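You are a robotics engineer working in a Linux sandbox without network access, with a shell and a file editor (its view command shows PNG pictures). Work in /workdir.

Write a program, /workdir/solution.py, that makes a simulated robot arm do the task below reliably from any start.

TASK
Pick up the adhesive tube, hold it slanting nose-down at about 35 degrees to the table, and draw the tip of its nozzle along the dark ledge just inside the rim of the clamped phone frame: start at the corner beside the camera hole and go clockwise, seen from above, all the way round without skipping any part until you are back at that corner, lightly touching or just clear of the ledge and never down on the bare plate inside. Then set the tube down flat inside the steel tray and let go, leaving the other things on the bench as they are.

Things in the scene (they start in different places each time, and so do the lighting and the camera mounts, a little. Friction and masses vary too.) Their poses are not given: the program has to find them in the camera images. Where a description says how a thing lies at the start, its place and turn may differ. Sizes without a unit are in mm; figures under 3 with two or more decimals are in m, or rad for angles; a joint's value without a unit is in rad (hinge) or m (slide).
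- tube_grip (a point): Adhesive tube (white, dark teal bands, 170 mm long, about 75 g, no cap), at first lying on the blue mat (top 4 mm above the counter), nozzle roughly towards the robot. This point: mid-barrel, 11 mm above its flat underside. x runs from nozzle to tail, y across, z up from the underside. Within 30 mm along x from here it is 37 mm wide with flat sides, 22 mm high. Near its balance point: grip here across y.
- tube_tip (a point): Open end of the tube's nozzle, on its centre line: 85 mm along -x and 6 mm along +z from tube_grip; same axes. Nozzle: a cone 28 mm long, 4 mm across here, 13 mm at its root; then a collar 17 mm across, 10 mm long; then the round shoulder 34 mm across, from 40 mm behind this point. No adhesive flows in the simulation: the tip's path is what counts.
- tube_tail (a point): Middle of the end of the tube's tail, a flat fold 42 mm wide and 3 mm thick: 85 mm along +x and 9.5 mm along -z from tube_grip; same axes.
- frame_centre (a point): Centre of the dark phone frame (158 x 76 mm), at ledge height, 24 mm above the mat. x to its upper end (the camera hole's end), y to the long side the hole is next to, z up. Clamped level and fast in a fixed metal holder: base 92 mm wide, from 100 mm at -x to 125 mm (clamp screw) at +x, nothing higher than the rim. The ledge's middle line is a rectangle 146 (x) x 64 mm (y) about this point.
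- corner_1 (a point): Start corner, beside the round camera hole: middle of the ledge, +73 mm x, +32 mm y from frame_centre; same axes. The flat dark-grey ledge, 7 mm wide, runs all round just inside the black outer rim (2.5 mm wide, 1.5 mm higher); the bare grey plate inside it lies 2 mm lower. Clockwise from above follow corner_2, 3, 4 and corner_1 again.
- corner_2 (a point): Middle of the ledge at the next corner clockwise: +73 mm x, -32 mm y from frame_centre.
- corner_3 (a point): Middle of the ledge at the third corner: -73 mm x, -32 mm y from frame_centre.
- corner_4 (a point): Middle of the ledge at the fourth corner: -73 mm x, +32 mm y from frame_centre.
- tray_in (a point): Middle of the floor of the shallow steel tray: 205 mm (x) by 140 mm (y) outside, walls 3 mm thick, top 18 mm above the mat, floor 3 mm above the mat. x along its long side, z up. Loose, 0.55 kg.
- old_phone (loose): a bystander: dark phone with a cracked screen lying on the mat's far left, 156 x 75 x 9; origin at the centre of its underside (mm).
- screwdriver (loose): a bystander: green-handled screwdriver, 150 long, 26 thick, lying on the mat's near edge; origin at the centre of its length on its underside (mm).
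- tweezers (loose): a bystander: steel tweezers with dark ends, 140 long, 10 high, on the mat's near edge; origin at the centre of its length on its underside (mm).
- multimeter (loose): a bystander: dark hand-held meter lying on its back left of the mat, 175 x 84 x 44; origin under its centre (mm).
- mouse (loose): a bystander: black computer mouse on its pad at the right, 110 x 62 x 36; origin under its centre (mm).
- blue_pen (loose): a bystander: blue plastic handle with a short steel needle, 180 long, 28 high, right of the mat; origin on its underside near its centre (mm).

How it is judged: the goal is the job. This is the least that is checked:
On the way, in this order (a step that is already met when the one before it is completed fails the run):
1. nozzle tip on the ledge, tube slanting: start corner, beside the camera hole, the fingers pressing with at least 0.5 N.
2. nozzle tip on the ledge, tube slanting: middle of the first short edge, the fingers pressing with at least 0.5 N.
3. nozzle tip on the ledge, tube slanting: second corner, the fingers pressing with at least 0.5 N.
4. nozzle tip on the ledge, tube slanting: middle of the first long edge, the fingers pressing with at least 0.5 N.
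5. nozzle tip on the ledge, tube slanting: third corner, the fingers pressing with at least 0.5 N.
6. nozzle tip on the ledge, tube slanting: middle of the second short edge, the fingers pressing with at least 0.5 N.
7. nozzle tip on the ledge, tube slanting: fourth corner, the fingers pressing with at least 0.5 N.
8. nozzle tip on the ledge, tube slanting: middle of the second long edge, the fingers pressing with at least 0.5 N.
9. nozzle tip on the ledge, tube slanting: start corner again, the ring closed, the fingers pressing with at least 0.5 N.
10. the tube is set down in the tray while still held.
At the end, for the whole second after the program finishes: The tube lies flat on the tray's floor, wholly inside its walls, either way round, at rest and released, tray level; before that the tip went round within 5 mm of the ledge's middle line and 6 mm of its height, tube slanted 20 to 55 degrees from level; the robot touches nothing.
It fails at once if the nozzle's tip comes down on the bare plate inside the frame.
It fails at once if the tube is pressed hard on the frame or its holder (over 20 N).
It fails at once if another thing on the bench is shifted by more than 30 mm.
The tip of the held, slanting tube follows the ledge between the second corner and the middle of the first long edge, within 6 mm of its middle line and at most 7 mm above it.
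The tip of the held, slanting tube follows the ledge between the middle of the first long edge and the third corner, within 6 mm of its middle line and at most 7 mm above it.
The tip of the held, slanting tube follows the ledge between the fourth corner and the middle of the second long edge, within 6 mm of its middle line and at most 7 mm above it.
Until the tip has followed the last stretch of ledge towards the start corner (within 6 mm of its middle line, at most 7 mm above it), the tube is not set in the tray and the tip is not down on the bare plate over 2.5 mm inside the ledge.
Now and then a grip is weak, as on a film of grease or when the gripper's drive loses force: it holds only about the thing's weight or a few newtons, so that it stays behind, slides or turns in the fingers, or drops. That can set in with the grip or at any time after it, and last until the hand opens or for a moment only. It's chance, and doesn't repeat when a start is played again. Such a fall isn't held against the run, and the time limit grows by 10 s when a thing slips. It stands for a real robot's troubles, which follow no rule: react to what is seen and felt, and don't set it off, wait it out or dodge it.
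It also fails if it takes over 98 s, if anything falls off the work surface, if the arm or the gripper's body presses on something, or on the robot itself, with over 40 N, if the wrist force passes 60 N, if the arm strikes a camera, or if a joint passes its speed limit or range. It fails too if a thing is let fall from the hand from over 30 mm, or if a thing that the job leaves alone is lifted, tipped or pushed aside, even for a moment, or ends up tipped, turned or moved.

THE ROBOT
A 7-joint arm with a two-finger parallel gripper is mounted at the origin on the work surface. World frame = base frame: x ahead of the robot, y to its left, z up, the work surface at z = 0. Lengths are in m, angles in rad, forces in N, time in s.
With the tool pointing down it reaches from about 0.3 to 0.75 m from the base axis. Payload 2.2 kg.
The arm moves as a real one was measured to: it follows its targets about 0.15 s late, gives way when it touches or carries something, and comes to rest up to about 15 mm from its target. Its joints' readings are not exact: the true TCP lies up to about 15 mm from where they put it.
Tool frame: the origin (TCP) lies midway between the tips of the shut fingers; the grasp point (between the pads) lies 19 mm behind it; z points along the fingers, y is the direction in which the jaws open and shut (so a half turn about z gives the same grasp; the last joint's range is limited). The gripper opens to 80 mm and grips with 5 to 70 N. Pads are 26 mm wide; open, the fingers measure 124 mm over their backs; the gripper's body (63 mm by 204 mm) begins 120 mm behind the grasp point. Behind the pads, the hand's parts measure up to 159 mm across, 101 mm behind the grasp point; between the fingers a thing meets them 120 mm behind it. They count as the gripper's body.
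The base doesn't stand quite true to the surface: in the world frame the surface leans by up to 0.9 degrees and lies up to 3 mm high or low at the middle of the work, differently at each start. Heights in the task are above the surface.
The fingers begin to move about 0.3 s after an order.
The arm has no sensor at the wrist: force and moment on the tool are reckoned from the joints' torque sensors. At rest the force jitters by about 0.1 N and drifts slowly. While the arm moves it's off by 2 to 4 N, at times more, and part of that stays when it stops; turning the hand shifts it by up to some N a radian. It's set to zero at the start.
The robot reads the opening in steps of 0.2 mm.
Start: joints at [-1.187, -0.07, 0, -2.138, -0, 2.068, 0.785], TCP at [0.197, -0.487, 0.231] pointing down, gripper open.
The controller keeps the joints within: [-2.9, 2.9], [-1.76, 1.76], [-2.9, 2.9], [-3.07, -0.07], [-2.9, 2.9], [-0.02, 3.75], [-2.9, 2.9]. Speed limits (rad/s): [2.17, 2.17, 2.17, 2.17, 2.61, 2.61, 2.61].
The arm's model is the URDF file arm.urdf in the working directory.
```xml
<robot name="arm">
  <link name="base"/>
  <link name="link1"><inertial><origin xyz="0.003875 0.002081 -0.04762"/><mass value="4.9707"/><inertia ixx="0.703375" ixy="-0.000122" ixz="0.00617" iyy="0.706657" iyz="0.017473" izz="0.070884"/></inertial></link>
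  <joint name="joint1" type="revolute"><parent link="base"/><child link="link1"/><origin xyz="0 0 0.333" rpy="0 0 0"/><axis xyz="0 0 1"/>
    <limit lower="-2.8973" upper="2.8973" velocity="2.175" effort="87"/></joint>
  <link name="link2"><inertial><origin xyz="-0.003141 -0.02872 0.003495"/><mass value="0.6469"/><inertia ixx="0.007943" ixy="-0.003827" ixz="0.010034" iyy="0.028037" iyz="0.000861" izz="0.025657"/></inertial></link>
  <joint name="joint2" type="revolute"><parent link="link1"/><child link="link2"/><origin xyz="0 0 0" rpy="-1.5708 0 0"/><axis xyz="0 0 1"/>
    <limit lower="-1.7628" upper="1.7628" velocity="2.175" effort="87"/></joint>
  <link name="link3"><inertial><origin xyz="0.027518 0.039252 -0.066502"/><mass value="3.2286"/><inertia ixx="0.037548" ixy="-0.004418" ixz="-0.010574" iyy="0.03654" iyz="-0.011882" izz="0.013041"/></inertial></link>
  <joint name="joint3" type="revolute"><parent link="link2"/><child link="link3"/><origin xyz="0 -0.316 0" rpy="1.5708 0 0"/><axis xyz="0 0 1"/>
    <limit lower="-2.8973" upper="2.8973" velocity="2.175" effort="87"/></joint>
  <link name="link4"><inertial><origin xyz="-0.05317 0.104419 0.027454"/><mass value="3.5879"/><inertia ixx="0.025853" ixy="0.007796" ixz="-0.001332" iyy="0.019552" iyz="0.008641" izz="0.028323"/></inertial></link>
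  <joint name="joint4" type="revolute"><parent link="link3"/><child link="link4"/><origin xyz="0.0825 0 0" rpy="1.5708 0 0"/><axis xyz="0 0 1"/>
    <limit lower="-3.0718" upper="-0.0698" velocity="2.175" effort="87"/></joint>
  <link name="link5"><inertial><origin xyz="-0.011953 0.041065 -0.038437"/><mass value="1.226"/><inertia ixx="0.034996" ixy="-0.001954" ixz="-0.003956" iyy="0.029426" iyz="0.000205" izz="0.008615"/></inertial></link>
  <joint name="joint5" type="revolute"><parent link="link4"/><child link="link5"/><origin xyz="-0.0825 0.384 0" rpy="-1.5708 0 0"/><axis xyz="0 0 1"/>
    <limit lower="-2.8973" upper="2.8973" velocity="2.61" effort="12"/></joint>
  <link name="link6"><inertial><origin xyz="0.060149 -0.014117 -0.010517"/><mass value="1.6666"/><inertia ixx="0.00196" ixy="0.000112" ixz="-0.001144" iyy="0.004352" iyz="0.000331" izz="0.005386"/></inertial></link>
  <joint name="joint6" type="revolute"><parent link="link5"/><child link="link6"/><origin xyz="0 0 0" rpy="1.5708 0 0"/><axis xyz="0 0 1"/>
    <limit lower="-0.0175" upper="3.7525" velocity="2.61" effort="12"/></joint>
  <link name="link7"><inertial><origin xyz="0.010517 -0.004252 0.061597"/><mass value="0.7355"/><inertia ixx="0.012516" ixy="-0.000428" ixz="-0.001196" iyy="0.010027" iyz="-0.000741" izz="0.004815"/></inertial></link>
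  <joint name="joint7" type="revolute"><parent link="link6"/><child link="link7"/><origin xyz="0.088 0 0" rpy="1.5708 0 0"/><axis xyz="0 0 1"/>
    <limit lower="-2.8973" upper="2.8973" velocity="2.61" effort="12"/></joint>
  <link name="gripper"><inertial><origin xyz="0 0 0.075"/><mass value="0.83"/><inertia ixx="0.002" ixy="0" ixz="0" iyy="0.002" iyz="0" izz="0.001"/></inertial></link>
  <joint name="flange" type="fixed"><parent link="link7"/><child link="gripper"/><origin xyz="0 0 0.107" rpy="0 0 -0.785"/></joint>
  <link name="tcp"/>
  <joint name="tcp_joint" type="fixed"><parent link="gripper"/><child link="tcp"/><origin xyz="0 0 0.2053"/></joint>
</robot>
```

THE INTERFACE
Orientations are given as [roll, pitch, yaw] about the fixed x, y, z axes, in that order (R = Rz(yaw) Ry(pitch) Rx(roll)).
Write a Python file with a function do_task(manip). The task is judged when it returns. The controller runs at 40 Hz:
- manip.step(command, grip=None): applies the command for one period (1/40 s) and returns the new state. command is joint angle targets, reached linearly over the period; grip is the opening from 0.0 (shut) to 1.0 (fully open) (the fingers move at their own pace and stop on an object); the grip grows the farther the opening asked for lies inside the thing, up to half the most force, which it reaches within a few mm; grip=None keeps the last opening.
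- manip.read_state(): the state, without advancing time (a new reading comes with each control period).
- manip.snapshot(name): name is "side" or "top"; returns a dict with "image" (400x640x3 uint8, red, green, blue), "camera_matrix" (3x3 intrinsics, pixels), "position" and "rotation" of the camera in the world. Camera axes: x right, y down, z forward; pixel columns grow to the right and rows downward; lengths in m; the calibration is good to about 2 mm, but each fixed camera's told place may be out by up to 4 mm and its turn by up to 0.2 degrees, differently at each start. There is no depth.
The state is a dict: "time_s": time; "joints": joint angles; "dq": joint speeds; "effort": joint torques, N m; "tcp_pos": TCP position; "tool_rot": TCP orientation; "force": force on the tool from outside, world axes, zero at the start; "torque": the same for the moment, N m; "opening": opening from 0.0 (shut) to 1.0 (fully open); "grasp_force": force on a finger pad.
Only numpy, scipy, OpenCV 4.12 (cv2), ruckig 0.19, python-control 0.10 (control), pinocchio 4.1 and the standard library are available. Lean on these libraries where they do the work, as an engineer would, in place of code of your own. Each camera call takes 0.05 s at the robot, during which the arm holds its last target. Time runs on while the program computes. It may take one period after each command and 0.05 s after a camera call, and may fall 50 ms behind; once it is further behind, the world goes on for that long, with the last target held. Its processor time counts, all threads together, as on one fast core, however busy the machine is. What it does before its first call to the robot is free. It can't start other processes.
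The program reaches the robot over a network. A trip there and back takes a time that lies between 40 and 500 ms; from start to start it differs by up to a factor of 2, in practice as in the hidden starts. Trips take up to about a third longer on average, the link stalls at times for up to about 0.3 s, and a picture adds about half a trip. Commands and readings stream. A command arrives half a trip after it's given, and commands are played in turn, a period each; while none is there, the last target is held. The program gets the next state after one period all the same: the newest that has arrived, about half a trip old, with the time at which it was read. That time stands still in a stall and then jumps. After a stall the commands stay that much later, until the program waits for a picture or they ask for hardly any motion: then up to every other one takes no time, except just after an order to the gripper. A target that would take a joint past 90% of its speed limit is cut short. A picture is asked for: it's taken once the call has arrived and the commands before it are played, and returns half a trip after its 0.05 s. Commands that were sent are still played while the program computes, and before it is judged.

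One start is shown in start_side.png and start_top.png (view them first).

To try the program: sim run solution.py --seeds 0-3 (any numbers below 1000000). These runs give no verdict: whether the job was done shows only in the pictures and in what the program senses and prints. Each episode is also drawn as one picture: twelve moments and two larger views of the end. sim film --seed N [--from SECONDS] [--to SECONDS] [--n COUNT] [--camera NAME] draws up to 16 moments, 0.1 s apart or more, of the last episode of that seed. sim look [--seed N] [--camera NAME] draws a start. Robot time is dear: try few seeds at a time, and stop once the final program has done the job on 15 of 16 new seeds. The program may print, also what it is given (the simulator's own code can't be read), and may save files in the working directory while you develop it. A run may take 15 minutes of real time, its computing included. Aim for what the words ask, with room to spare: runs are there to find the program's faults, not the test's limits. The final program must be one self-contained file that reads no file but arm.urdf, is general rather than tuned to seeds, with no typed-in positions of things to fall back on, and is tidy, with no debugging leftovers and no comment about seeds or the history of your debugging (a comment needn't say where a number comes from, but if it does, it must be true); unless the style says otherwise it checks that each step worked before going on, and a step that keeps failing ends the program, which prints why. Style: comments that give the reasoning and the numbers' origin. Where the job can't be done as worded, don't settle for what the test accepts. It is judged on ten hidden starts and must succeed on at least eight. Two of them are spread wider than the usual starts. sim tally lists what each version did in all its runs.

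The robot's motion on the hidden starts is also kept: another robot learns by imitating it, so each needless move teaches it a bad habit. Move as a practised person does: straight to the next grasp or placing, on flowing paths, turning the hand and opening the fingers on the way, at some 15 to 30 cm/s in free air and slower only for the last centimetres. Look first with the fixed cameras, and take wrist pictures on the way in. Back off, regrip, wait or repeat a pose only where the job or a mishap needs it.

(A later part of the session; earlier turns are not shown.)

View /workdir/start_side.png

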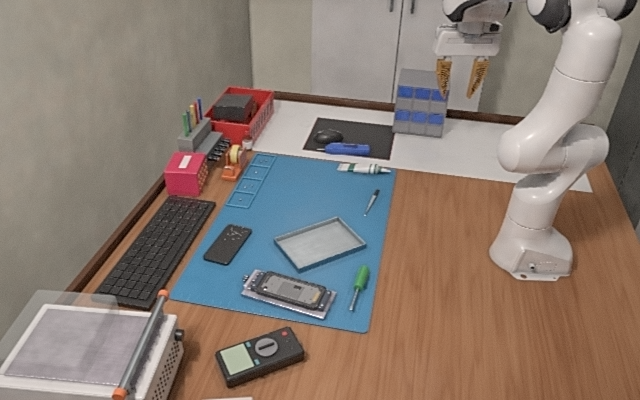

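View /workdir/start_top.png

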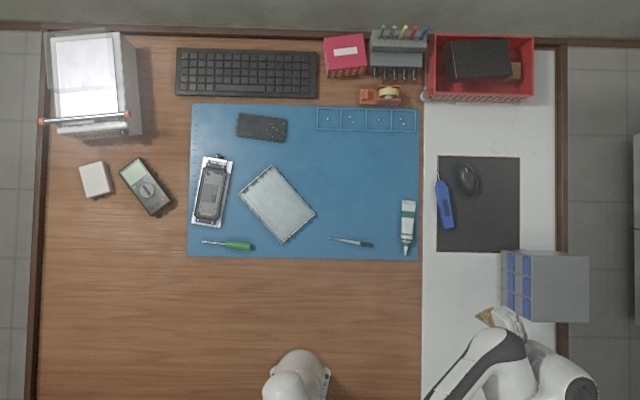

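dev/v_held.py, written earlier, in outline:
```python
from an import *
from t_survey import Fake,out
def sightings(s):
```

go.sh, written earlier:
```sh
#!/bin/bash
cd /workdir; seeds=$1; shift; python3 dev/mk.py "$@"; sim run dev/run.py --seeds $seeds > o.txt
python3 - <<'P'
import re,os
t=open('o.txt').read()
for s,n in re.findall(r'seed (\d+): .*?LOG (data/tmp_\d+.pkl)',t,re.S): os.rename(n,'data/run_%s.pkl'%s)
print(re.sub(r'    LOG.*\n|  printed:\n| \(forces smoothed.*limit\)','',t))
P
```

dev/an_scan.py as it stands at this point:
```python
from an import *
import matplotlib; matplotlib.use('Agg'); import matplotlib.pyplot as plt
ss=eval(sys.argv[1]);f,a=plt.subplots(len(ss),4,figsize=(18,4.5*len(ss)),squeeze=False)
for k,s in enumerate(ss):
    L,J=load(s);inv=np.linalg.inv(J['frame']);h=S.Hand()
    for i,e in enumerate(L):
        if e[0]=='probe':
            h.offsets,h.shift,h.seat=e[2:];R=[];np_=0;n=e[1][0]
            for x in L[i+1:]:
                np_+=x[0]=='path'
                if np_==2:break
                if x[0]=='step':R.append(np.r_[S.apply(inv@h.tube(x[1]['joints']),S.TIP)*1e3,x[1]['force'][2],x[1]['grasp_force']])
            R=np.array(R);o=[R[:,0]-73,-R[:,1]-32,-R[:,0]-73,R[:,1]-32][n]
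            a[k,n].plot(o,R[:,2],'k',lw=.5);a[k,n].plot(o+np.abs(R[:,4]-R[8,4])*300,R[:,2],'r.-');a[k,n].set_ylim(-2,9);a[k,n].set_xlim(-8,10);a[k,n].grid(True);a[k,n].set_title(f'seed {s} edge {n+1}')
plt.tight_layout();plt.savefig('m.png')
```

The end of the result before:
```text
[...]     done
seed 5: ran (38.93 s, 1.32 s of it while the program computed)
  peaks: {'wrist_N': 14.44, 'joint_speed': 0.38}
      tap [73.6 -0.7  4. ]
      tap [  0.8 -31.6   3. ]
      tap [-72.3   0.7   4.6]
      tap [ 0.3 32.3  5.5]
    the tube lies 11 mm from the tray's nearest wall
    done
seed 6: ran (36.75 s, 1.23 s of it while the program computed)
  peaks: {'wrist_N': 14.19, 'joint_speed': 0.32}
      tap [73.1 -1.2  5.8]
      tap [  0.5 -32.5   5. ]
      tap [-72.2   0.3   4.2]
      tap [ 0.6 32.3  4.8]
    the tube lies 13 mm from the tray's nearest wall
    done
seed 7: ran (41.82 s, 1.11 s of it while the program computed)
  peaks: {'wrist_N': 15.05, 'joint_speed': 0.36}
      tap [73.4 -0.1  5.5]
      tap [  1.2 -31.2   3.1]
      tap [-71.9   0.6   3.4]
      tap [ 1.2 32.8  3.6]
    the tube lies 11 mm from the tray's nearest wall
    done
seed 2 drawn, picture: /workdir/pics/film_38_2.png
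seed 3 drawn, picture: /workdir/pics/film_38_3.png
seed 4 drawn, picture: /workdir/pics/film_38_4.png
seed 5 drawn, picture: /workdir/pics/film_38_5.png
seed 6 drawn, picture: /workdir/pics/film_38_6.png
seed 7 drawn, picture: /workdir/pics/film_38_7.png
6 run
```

```bash
cd /workdir; cat > dev/an_tap.py <<'E'
from v_held import *
import matplotlib; matplotlib.use('Agg'); import matplotlib.pyplot as plt
ss=eval(sys.argv[1]);f,a=plt.subplots(len(ss),4,figsize=(18,2.4*len(ss)),squeeze=False)
for k,s in enumerate(ss):
    L,J=load(s);inv=np.linalg.inv(J['frame']);h=S.Hand();saws(s);print(s,J['frame'][:2,3],np.degrees(S.heading(J['frame'])))
    for i,e in enumerate(L):
        if e[0]=='probe':
            h.offsets,h.shift,h.seat=e[2:];R=[];np_=0;n=e[1][0];c=0
            for x in L[i+1:]:
                np_+=x[0]=='path';c+=np_==2
                if c>10:break
                if x[0]=='step':R.append([S.apply(inv@h.tube(x[1]['joints']),S.TIP)[2]*1e3,x[1]['force'][2],x[1]['grasp_force']])
            R=np.array(R);a[k,n].plot(R[:,0],R[:,1],'.-');a[k,n].twinx().plot(R[:,0],(R[:,2]-R[0,2])*1e3,'r.-');a[k,n].set_xlim(0,9);a[k,n].grid();a[k,n].set_title(f'seed {s} edge {n+1}')
plt.tight_layout();plt.savefig('m.png')
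rows=[]
for s in ss:
    j,R=sightings(s);ph,e=R[2];rows.append(np.hstack([view(ph[0],e[2],j.frame,7,(24,36)),view(ph[-1],e[2],j.frame,7,(40,36))]))
cv2.imwrite('m2.png',np.vstack([np.hstack(rows[i:i+2]) for i in range(0,len(rows),2)]))
E
python3 dev/an_tap.py "range(2,8)"
```

View /workdir/m.png

View /workdir/m2.png

```text
innov [ 0.  3. -0.] [1.2 0.  0.2] sd [  2. 100.   1.] [50.  1. 50.] tip meas [-180.7  190.1   -4.6] post [-181.5  187.7   -4.6]
innov [ 6.1  1.7 -3.1] [ 1.1  0.6 -2.7] sd [0.3 0.3 0.3] [1.3 0.2 0.2] tip meas [78.6 39.3 40.2] post [78.6 39.3 40.1]
innov [0.1 0.7 0.9] [-0.4  0.  -0. ] sd [0.3 0.3 0.3] [1.4 0.3 0.3] tip meas [72.   0.5  8.9] post [72.2  0.3  8.7]
innov [-0.  -0.8 -0.5] [ 0.2  0.6 -0. ] sd [0.3 0.4 0.3] [1.4 0.3 0.3] tip meas [ -0.3 -32.8   8.5] post [ -0.2 -32.7   8.3]
innov [0.3 0.8 0.8] [ 0.8  1.5 -0.8] sd [0.3 0.3 0.3] [1.3 0.3 0.3] tip meas [-74.7   1.2  10.9] post [-73.9   0.5   9.9]
innov [ 0.2  0.2 -0. ] [ 0.5  0.1 -0.1] sd [0.3 0.4 0.3] [1.3 0.2 0.3] tip meas [ 0.2 32.3  8.1] post [ 0.3 32.2  8. ]
innov [20.  22.2 12.4] [ 4.  -1.5  0.2] sd [4.  4.9 3.6] [1.5 0.4 0.5] tip meas [  53.8 -262.6   52.1] post [  62.1 -275.9   42.4]
off [  6.4   4.2  -2.8  -2.8  20.4 -20.3  30.2] sh [5.1 5.5 4.2] seat [ 9.1  0.2 -8.4] drag [-0.1 -0.1  0.   0.1  0.   0.  -0.   1.   1.7  0.8  0.7  0.8  0.9  0.4  2.4  0.3  0.2]
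2 [0.6 0.1] -18.80736085188583
innov [-0.  -1.2  0. ] [0.1 0.  0. ] sd [  2. 100.   1.] [50.  1. 50.] tip meas [-72.6 293.1  -6.8] post [-73.  294.2  -6.8]
innov [ 1.8 -0.6  2.2] [ 0.7  1.5 -3.7] sd [0.3 0.3 0.3] [1.3 0.3 0.3] tip meas [74.4 36.9 41.7] post [74.5 36.7 41.5]
innov [-0.1 -0.4 -0.4] [-0.1 -0.1  0.5] sd [0.3 0.3 0.3] [1.3 0.3 0.3] tip meas [73.3 -1.4  7.5] post [73.3 -0.9  7.6]
innov [ 0.4 -0.1  0. ] [0.3 0.9 0.1] sd [0.3 0.4 0.4] [1.3 0.3 0.3] tip meas [ -1.1 -31.8   9.8] post [ -0.8 -31.8   9.3]
innov [0.4 0.2 1.3] [0.4 0.2 0. ] sd [0.3 0.3 0.4] [1.3 0.3 0.3] tip meas [-73.4   0.8   9.8] post [-73.4   0.7   9.4]
innov [-0.5 -0.1 -0.9] [0.2 0.9 0.1] sd [0.3 0.4 0.4] [1.3 0.3 0.3] tip meas [-0.4 32.   8.1] post [-0.2 32.   7.8]
innov [-2.1  6.5  2.2] [0.3 0.2 0.1] sd [0.5 2.6 2.2] [1.5 0.7 0.9] tip meas [-43.7 493.5  43.9] post [-43.5 492.7  43.2]
off [ 1.1  4.   3.3 -0.  22.1 -0.5 35.5] sh [-1.8  0.9  5. ] seat [ 2.5 -0.1 -7.6] drag [-0.4  0.   0.  -0.   0.  -0.  -0.   1.   1.7  0.8  0.7  0.8  0.8  0.4  2.5  0.3  0. ]
3 [ 0.6 -0.3] 3.6278922777894365
innov [ 0.   0.6 -0. ] [0.3 0.  0.2] sd [  2. 100.   1.] [50.  1. 50.] tip meas [-135.9  147.3   -6. ] post [-135.9  147.1   -6. ]
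innov [ 3.2 -1.3  0.8] [-0.7 -0.2 -3. ] sd [0.3 0.3 0.3] [1.3 0.2 0.2] tip meas [75.4 35.4 39.9] post [75.4 35.3 39.8]
innov [-0.1 -0.3 -0.3] [-0.2  0.9  0.2] sd [0.3 0.3 0.4] [1.2 0.3 0.2] tip meas [72.  -0.9  8.8] post [72.1 -0.7  8.5]
innov [ 0.3  0.1 -0.1] [-0.1  1.9  0.1] sd [0.3 0.3 0.4] [1.3 0.3 0.2] tip meas [ -1.7 -32.3  10.7] post [ -1.3 -32.1   9.8]
innov [0.4 0.7 0.3] [ 0.3  1.  -0.2] sd [0.3 0.3 0.3] [1.3 0.3 0.2] tip meas [-73.6   1.    9.8] post [-73.3   0.8   9.2]
innov [ 0.1 -0.  -0.4] [-0.1 -0.2  0.1] sd [0.3 0.3 0.4] [1.2 0.3 0.2] tip meas [ 0.9 31.9  7.2] post [ 0.7 32.   7.4]
innov [-4.2  6.6  2. ] [ 1.1 -0.2  0.3] sd [2.9 4.4 3.2] [1.3 0.3 0.5] tip meas [ -18.3 -215.5   41.1] post [ -17.1 -217.4   39.7]
off [ 0.5  6.   1.4 -1.5 29.7 -4.8 20.5] sh [-1.9  3.3  0.1] seat [ 8.1 -0.  -7.2] drag [-0.1 -0.1  0.   0.   0.  -0.  -0.   1.   1.7  0.8  0.8  0.8  0.8  0.4  2.6  0.2  0. ]
4 [0.6 0. ] -19.499743823010387
innov [ 0.  -1.3  0. ] [ 0.1 -0.  -0. ] sd [  2. 100.   1.] [50.  1. 50.] tip meas [  45.6 -422.8   -7.5] post [  45.8 -421.7   -7.5]
innov [ 4.4 -4.6  0.3] [-0.2  0.5 -3.6] sd [0.3 0.3 0.3] [1.2 0.2 0.2] tip meas [76.3 33.  40.9] post [76.4 33.  40.9]
innov [-0.  -0.4 -0.2] [-0.4 -0.1  0.3] sd [0.3 0.3 0.3] [1.3 0.2 0.3] tip meas [72.8 -1.5  7.5] post [72.7 -1.2  7.7]
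innov [ 0.5 -0.1 -0. ] [-0.1  0.5  0.3] sd [0.3 0.3 0.3] [1.3 0.2 0.2] tip meas [ -0.6 -32.9   9. ] post [ -0.5 -32.6   9. ]
innov [0.7 1.4 0.6] [ 0.4  1.3 -0.7] sd [0.3 0.3 0.3] [1.3 0.2 0.3] tip meas [-74.    1.7  11.1] post [-73.6   1.   10.1]
innov [-0.4  0.5 -0.4] [ 0.5  1.  -0.7] sd [0.3 0.3 0.3] [1.2 0.2 0.2] tip meas [-0.5 32.9  9. ] post [-0.2 32.3  8.4]
innov [ 4.2 13.2  3.6] [ 1.9 -0.9  1.2] sd [0.8 3.6 2.5] [1.5 0.6 0.8] tip meas [ -11.9 -294.6   42.5] post [ -10.8 -298.    39.9]
off [ 0.2  7.1 -0.9 -2.2 31.4 -6.6 31. ] sh [-0.5  5.6  1.9] seat [ 8.  -0.  -8.1] drag [ 0.  -0.1  0.   0.   0.  -0.  -0.   1.1  1.6  0.8  0.8  0.8  0.8  0.4  2.5  0.3  0. ]
5 [0.5 0.2] -9.792325366479925
innov [ 0.  -2.9 -0. ] [-0.1  0.  -0.3] sd [  2. 100.   1.] [50.  1. 50.] tip meas [ -94.6 -505.2   -7.2] post [ -95.8 -503.    -7.2]
innov [-2.2 -3.1  0.9] [ 0.8  2.  -4.2] sd [0.3 0.3 0.3] [1.3 0.2 0.3] tip meas [68.6 33.2 39.8] post [68.7 33.3 39.7]
innov [ 0.2 -0.8 -0.1] [-0.1 -0.3  0.5] sd [0.3 0.3 0.3] [1.4 0.2 0.3] tip meas [72.9 -1.9  7.4] post [72.7 -1.4  7.7]
innov [-0.1 -0.8 -0.9] [-0.  -0.   0.4] sd [0.3 0.3 0.3] [1.3 0.2 0.2] tip meas [  0.  -33.4   7.1] post [ -0.1 -32.9   7.4]
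innov [0.1 0.4 0.4] [-0.4 -0.2 -0. ] sd [0.3 0.3 0.3] [1.3 0.2 0.2] tip meas [-72.9   0.6   7.8] post [-72.9   0.5   7.8]
innov [0.2 0.4 0.6] [-0.3  0.3 -0.1] sd [0.3 0.4 0.3] [1.2 0.2 0.3] tip meas [-0.1 32.2  9. ] post [ 0.1 32.1  8.7]
innov [-7.8  3.5  4.7] [1.2 0.6 0.8] sd [5.6 4.1 4.7] [1.4 0.4 0.4] tip meas [ -91.8 -191.7   45.2] post [ -90.9 -192.9   44. ]
off [ -1.1   0.3   6.4   0.2  42.8 -10.6  21.7] sh [-4.1 -1.5  1. ] seat [-1.   0.1 -6.5] drag [ 0.   0.2  0.  -0.1  0.  -0.1 -0.   1.   1.7  0.8  0.7  0.8  0.8  0.4  2.9  0.2  0. ]
6 [0.6 0.2] -5.674034582653373
innov [-0.  -0.2  0. ] [0.2 0.  0.1] sd [  2. 100.   1.] [50.  1. 50.] tip meas [ -86.8 -135.6   -7.8] post [ -86.9 -135.3   -7.8]
innov [ 2.2 -2.3  0.3] [-0.9  1.4 -2.6] sd [0.3 0.3 0.3] [1.4 0.2 0.2] tip meas [73.8 33.4 41.2] post [73.9 33.3 41.1]
innov [ 0.2 -0.2 -0.2] [ 0.5 -0.2  0.1] sd [0.3 0.3 0.3] [1.3 0.2 0.3] tip meas [73.2 -0.9  7.5] post [73.1 -0.7  7.7]
innov [ 0.1 -0.  -0.6] [-0.2  0.9 -0.3] sd [0.3 0.3 0.3] [1.3 0.2 0.2] tip meas [ -1.1 -31.8   9. ] post [ -0.9 -32.    8.7]
innov [-0.2 -0.3  0.7] [ 0.2  1.4 -0.6] sd [0.3 0.3 0.3] [1.3 0.2 0.2] tip meas [-74.2   0.2  10.3] post [-73.7  -0.2   9.5]
innov [-0.1 -0.1 -0.4] [ 0.3  0.7 -0.1] sd [0.3 0.3 0.3] [1.3 0.2 0.3] tip meas [ 0.3 31.9  8.4] post [ 0.4 31.9  8.1]
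innov [ 1.3 14.8  6.4] [ 1.3 -0.3  0.7] sd [0.5 3.8 2.3] [1.5 0.6 1. ] tip meas [ -86.9 -490.5   46. ] post [ -85.7 -493.1   43.8]
off [  2.8   3.6  -2.6  -6.9  21.6 -10.7  24.9] sh [0.5 5.9 3.2] seat [ 9.  -0.2 -7.4] drag [ 0.  -0.   0.   0.1  0.  -0.  -0.   1.1  1.7  0.8  0.9  0.8  0.8  0.4  2.5  0.3  0. ]
7 [0.6 0.2] -12.49833310292026
```

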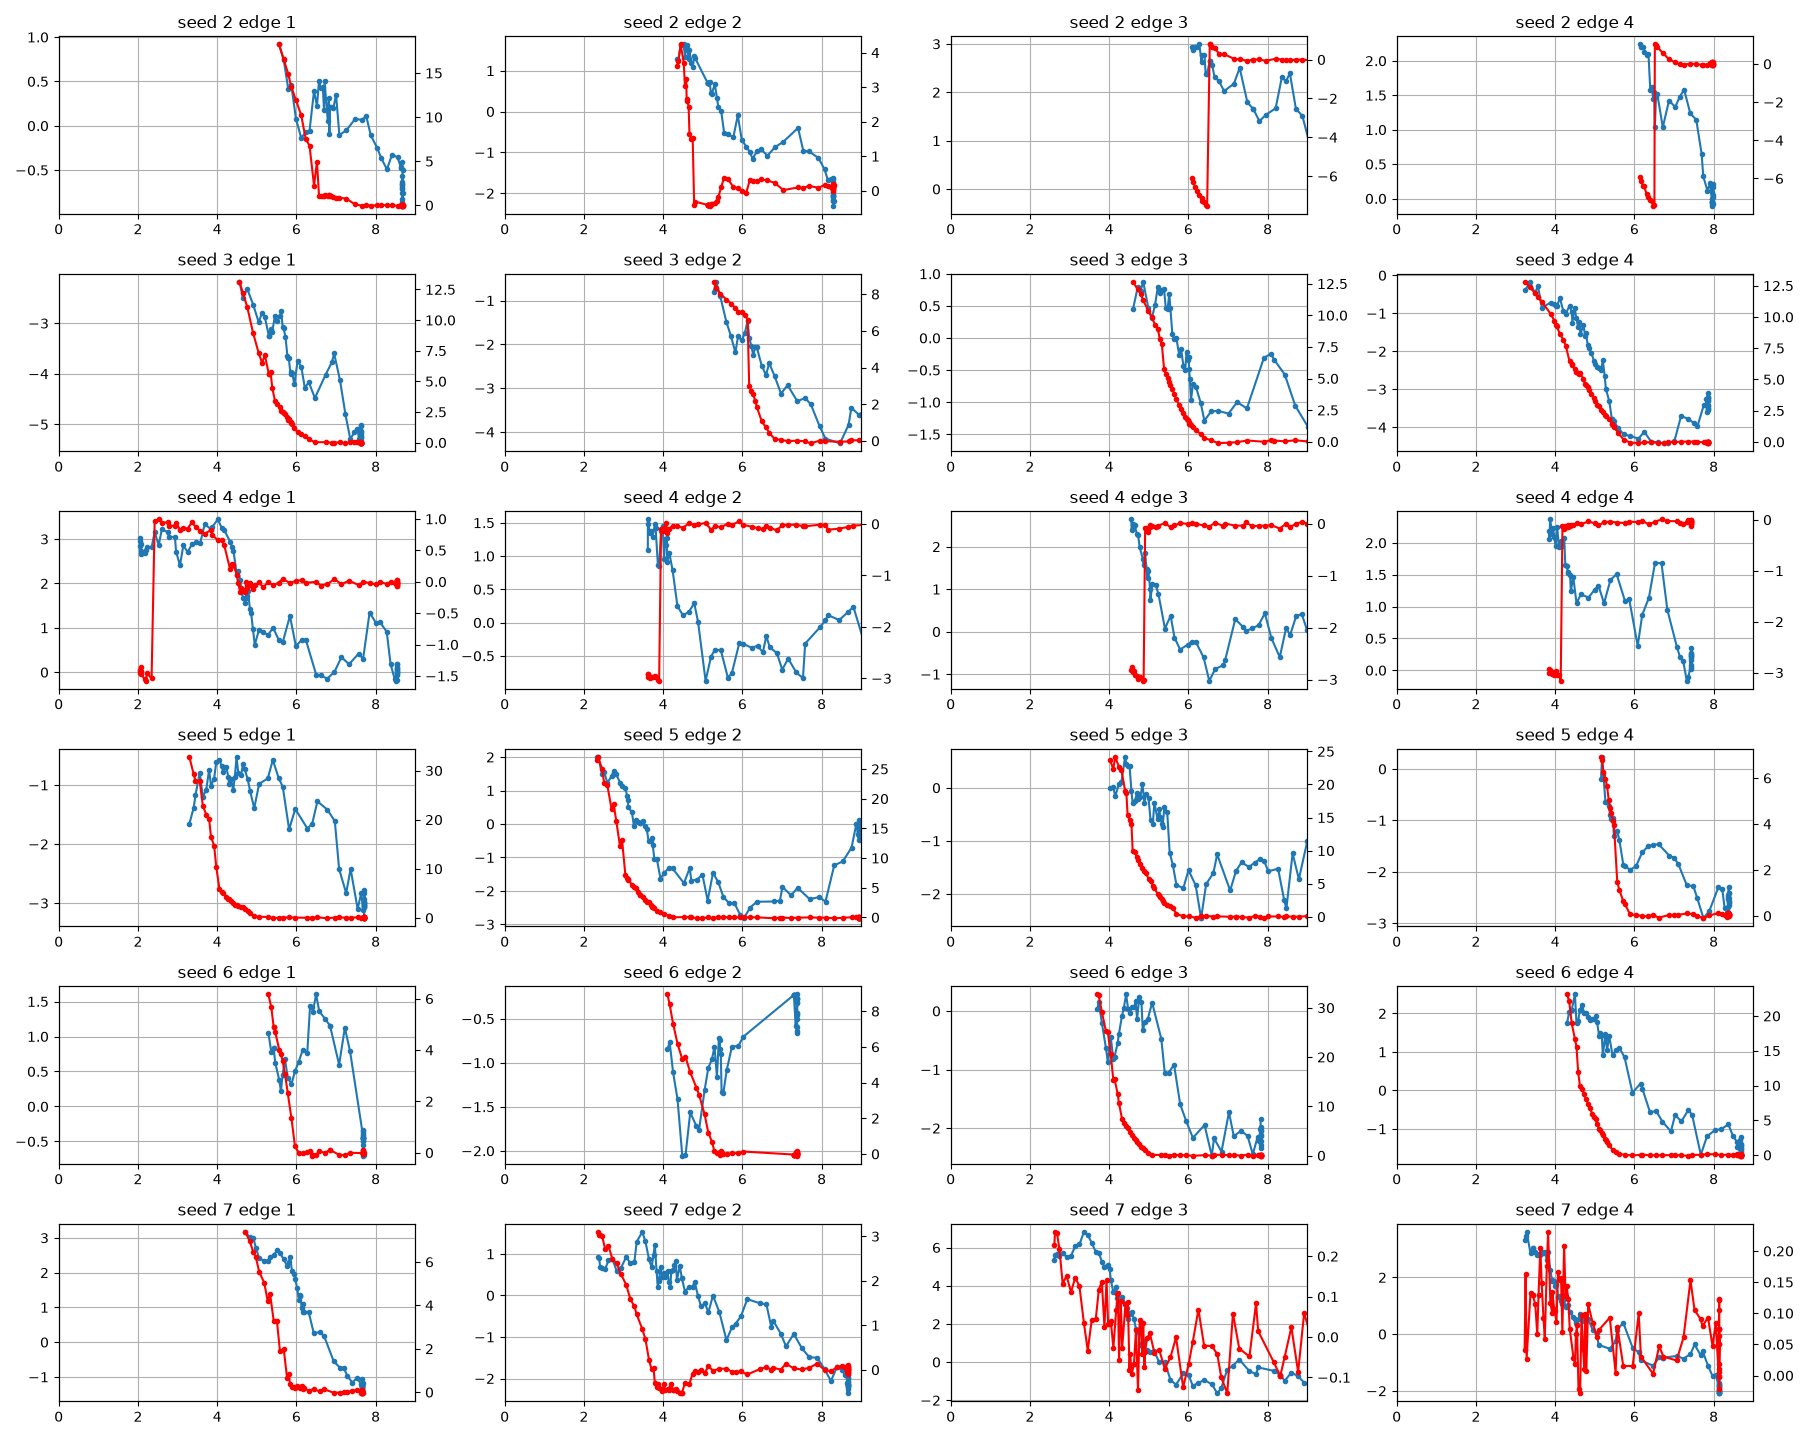

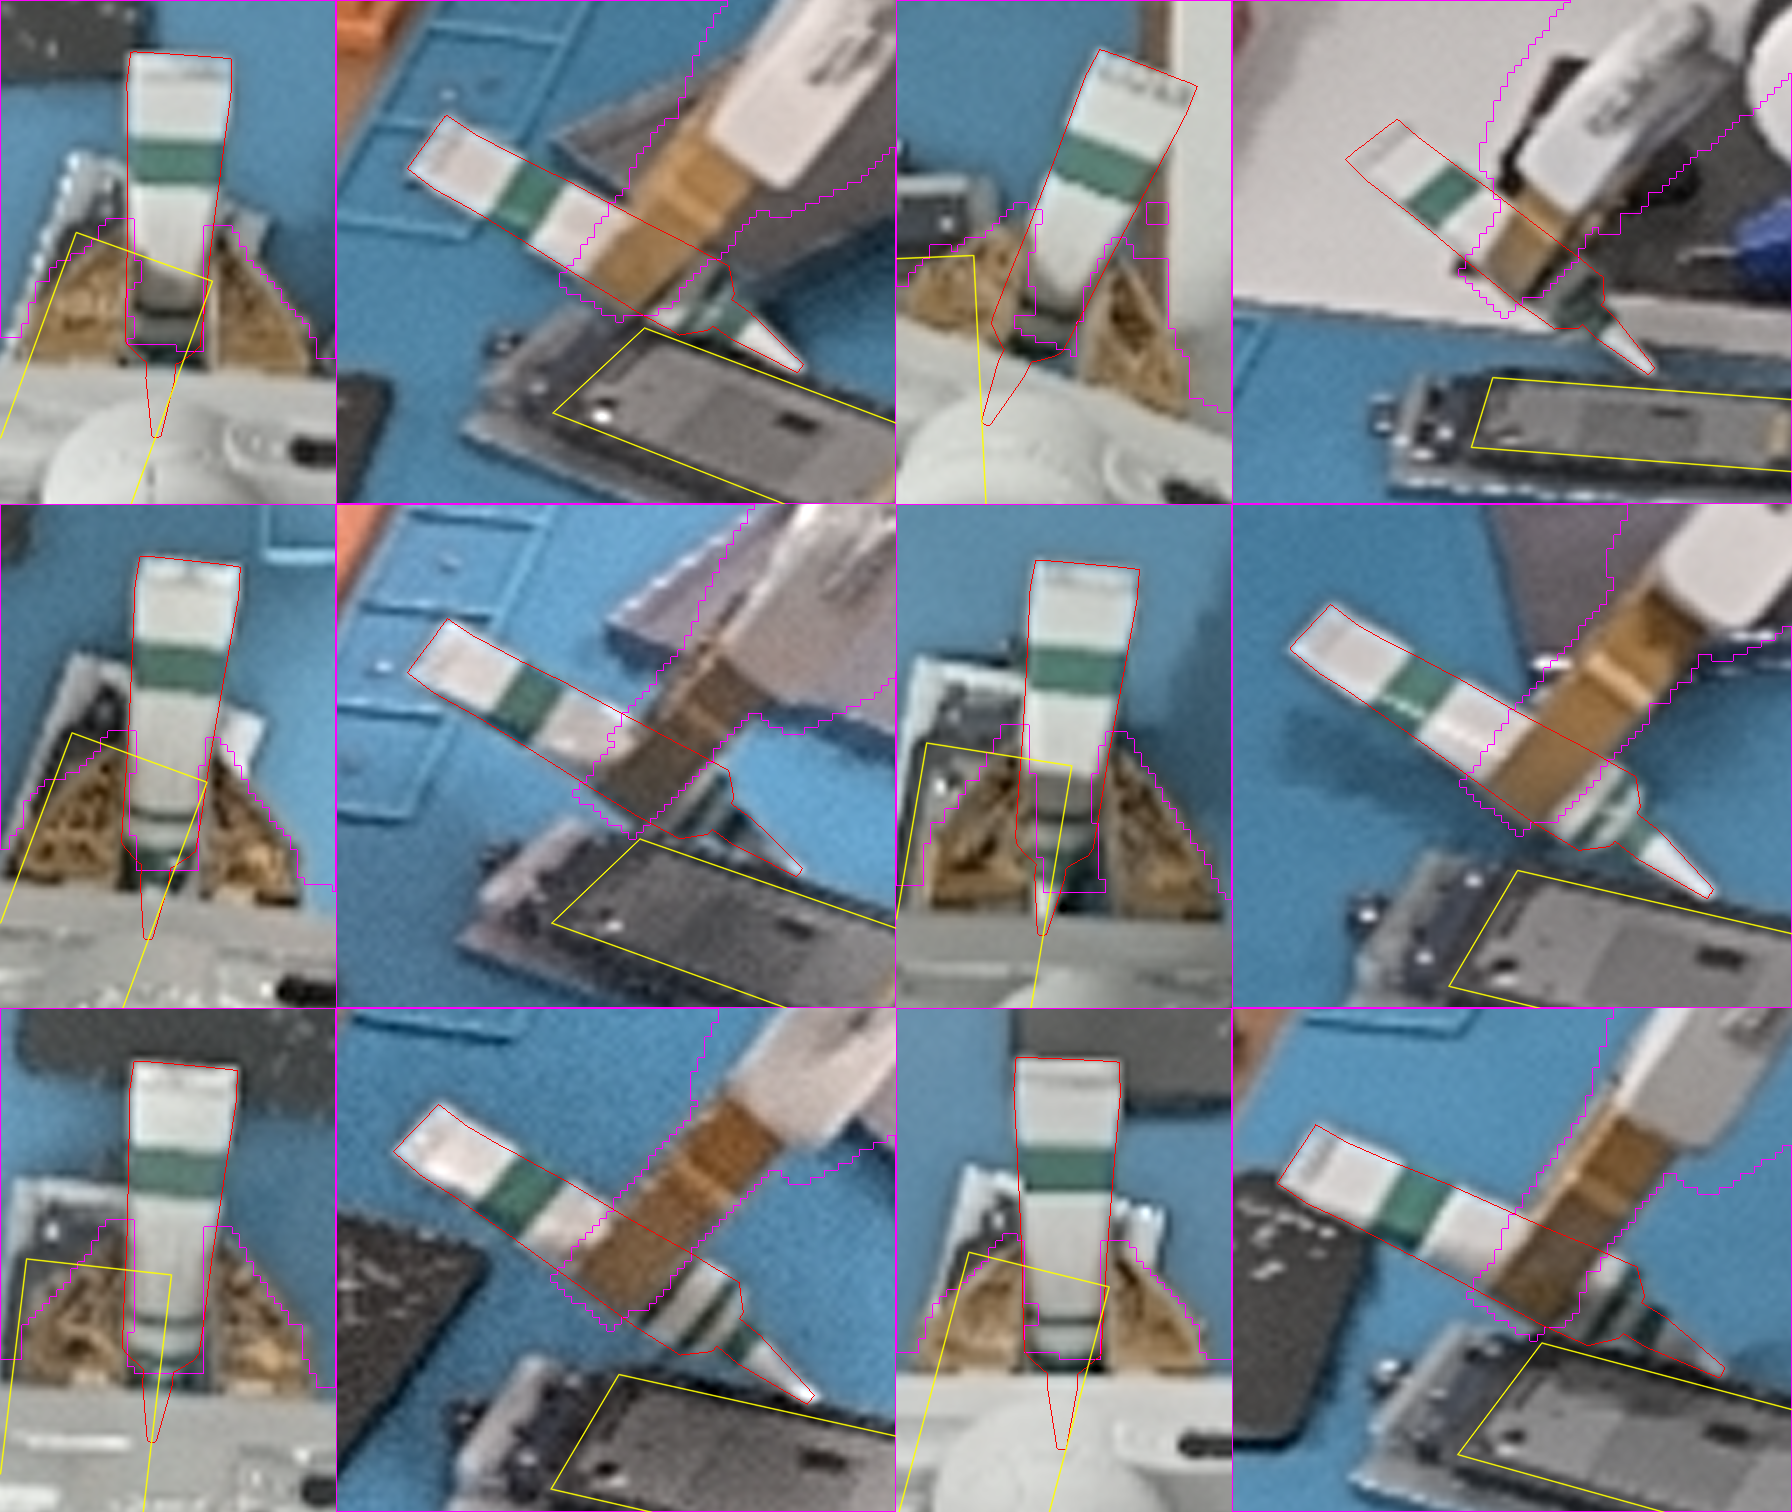

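```bash
cd /workdir; python3 - <<'E'
import sys;sys.path.insert(0,'dev')
from v_held import *
np.set_printoptions(precision=2)
for s in (900,901,2,3):
    j,R=sightings(s)
    for ph,e in R[:4]:
        o=[]
        for p,w in zip(ph,(np.s_[40:130,170:330],np.s_[180:320,80:220])):
            M=cv2.findTransformECC(p.bench.grey[w],p.grey[w],np.eye(2,3,dtype=np.float32),cv2.MOTION_TRANSLATION)[1];o+=[M[:,2],(p.eye-p.bench.eye)*1e3]
        print(s,*o)
E
cat > dev/tap2.py <<'E'

TIP_HEIGHT=10*MM
def _edge(self,start,end):
    w=self.arm.joints[WRIST];mid=(start+end)/2;k=self.edges_done
    self.move([(start+(end-start)*.1,w,DRAW),(mid,w,DRAW)],apply(self.hand.seat,TIP))
    self.sight_held_tube();print('seen',(self.tip_on_frame()/MM).round(1))
    tip=apply(self.hand.seat,TIP)
    if k in(1,2):
      for z in (8,6,4,2):
        self.move([(mid-(10-z)*MM*UP,w,.008)],tip,rounding=.2,stop=lambda i:setattr(self.arm,'quiet_until',self.arm.state['time_s']+.1));self.arm.wait(lambda:False,.3)
        ph=self.photograph(('top','side'));T=self.hand.tube(self.arm.joints)
        r=TUBE.fit(ph,T,T,spread((5,5,5),(1,3,3)))[0];inv=np.linalg.inv(self.frame);_LOG.append(('press',z,r,T))
        print('  ',z,'joints',(self.tip_on_frame()/MM).round(1),'camera',(apply(inv@r,TIP)/MM).round(1),'grip moved',(twist_between(T,r)[:3]/MM).round(1),self.arm.state['force'].round(1),round(self.arm.state['grasp_force'],4))
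    w=self.arm.joints[WRIST]
    self.move([(mid,w,.03),(end,w,DRAW)],apply(self.hand.seat,TIP),rounding=.3);self.arm.wait(lambda:False,.2)
    if k==2:raise GiveUp('probe over')
Job.draw_edge=_edge
E
for s in 2 3 4 5 6 7; do cp data/run_$s.pkl data/run_90$s.pkl; done; dev/go.sh 0-0 tap2;dev/go.sh 2-2 tap2
```

```text
900 [ 0.37 -0.22] [0. 0. 0.] [-0.21  0.1 ] [0. 0. 0.]
900 [ 0.03 -0.02] [0. 0. 0.] [-0.01  0.01] [0. 0. 0.]
900 [ 0.01 -0.01] [0. 0. 0.] [-0.02  0.01] [0. 0. 0.]
900 [ 0. -0.] [0. 0. 0.] [ 0.01 -0.  ] [0. 0. 0.]
901 [-0.  0.] [0. 0. 0.] [ 0.01 -0.03] [0. 0. 0.]
901 [ 0. -0.] [0. 0. 0.] [-0.  0.] [0. 0. 0.]
901 [-0.    0.01] [0. 0. 0.] [-0.02 -0.  ] [0. 0. 0.]
901 [-0.    0.01] [0. 0. 0.] [ 0.01 -0.01] [0. 0. 0.]
2 [-0.14 -0.22] [0. 0. 0.] [-0.07  0.02] [0. 0. 0.]
2 [-0.58 -0.06] [0. 0. 0.] [-0.06  0.05] [0. 0. 0.]
2 [-0.01  0.01] [0. 0. 0.] [ 0.   -0.01] [0. 0. 0.]
2 [-0.01  0.01] [0. 0. 0.] [ 0.02 -0.01] [0. 0. 0.]
3 [ 0.01 -0.  ] [0. 0. 0.] [-0.    0.01] [0. 0. 0.]
3 [0.01 0.  ] [0. 0. 0.] [-0.    0.02] [0. 0. 0.]
3 [-0. -0.] [0. 0. 0.] [-0.01  0.01] [0. 0. 0.]
3 [-0. -0.] [0. 0. 0.] [-0.  0.] [0. 0. 0.]
seed 0: ran (33.72 s, 1.12 s of it while the program computed)
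  peaks: {'wrist_N': 10.11, 'joint_speed': 0.43}
    seen [72.8 -1.   9.9]
    seen [ -0.9 -31.7  10.8]
       8 joints [  0.7 -31.7   7.4] camera [  0.3 -30.9   8.3] grip moved [0.2 0.7 0.5] [-5.8  0.4 -3.2] 34.7904
       6 joints [ -0.3 -32.2   5.4] camera [ -1.3 -30.7   6.8] grip moved [0.2 1.  0.7] [-5.2 -2.4 -4.1] 34.7903
       4 joints [  0.8 -31.2   4.2] camera [ -0.3 -30.    6. ] grip moved [0.2 0.9 0.6] [-6.1 -1.6 -3.9] 34.7866
       2 joints [  0.6 -31.4   3.7] camera [ -0.1 -30.8   5.2] grip moved [0.3 0.6 0.4] [-5.2 -0.9 -1.9] 34.7785
    seen [-73.5   0.6  11.3]
       8 joints [-72.7  -0.2   8. ] camera [-73.5   0.8   9.3] grip moved [0.2 0.5 0.4] [-5.8 -2.3  0.3] 34.7898
       6 joints [-72.9   0.1   6.1] camera [-73.5   0.7   7. ] grip moved [0.2 0.3 0.3] [-5.  -1.6 -2.3] 34.7898
       4 joints [-72.6   0.4   5.2] camera [-73.4   1.    6.6] grip moved [0.2 0.5 0.2] [-4.5 -1.7 -1.4] 34.7852
       2 joints [-72.2   0.9   4.3] camera [-73.    0.9   6.5] grip moved [0.3 0.2 0.2] [-4.6 -1.3 -0.5] 34.8143
    stopped: probe over
seed 0 drawn, picture: /workdir/pics/film_39_0.png
1 run

seed 2: ran (35.99 s, 0.87 s of it while the program computed)
  peaks: {'wrist_N': 11.04, 'joint_speed': 0.38}
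    seen [72.4  0.  10.4]
    seen [ -0.6 -32.1  10.3]
       8 joints [  0.6 -31.6   7.8] camera [  0.7 -31.9   7.9] grip moved [ 0.1 -0.1  0.1] [-1.3  0.8 -0.9] 34.9434
       6 joints [  1.2 -31.4   6.4] camera [  1.3 -31.5   6.6] grip moved [0.2 0.  0.1] [-1.   2.  -0.2] 34.9337
       4 joints [  1.  -31.5   6. ] camera [  1.  -31.6   6.5] grip moved [0.3 0.1 0.3] [-0.6  2.3 -0.2] 34.9296
       2 joints [  2.3 -30.9   4.7] camera [  2.2 -31.5   5.9] grip moved [ 0.3 -0.3 -0.2] [-0.1 -1.   1.6] 34.9655
    seen [-73.    0.4  11. ]
       8 joints [-72.7   0.    8. ] camera [-73.    0.2   8.5] grip moved [0.1 0.1 0.1] [-1.  -1.3  0.5] 34.9645
       6 joints [-72.4   0.2   6.6] camera [-72.3  -0.    7. ] grip moved [ 0.2 -0.2  0. ] [-0.7 -0.3  1.2] 34.9653
       4 joints [-71.5   0.8   5.3] camera [-71.9   1.3   6.5] grip moved [0.3 0.2 0.3] [-0.3 -0.5  1. ] 34.9704
       2 joints [-71.6   0.7   5. ] camera [-71.6   0.7   5.9] grip moved [ 0.5 -0.1  0.2] [ 0.5 -0.8  1.6] 34.9718
    stopped: probe over
seed 2 drawn, picture: /workdir/pics/film_40_2.png
1 run
```

```bash
cd /workdir; python3 - <<'E'
import sys;sys.path.insert(0,'dev')
from v_held import *
rows=[]
for s in (0,2):
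    j,_=sightings(s);L,J=load(s);P=[]
    for i,e in enumerate(L):
        if e[0]=='press' and e[1] in(2,4):
            sn=[x for x in L[:i] if x[0]=='snap'][-2:];P.append(([S.Photo(x[1],j.bench[x[2]]) for x in sn],e[2]))
    for k in (0,1):
        row=[]
        for n in (0,2):
            ph,T=P[n][0][k],P[n][1];c=ph.project(S.apply(T,[-.06,0,.006]));K=18;w=np.array([12,12]);o=c-w;M=np.array([[K,0,-K*o[0]],[0,K,-K*o[1]]])
            im=(P[n][0][k].rgb+P[n+1][0][k].rgb)/2;im=cv2.warpAffine(im[...,::-1].copy(),M,(24*K,24*K),flags=cv2.INTER_LANCZOS4);im=np.clip(im*235/np.percentile(im,99),0,255).astype(np.uint8);row.append(im.copy())
            Q=lambda X:np.rint((ph.project(X)-o)*K*16).astype(np.int32)
            m=np.zeros(im.shape[:2],np.uint8)
            for q in Q(S.apply(T,S.TUBE.quads)):cv2.fillConvexPoly(m,q,1,shift=4)
            cv2.drawContours(im,cv2.findContours(m,cv2.RETR_LIST,1)[0],-1,(0,0,255));cv2.polylines(im,[Q(S.apply(j.frame,S.RING))],True,(0,255,255),1,cv2.LINE_AA,4);row.append(im)
        rows.append(np.hstack(row))
cv2.imwrite('m.png',np.vstack(rows))
E
```

View /workdir/m.png

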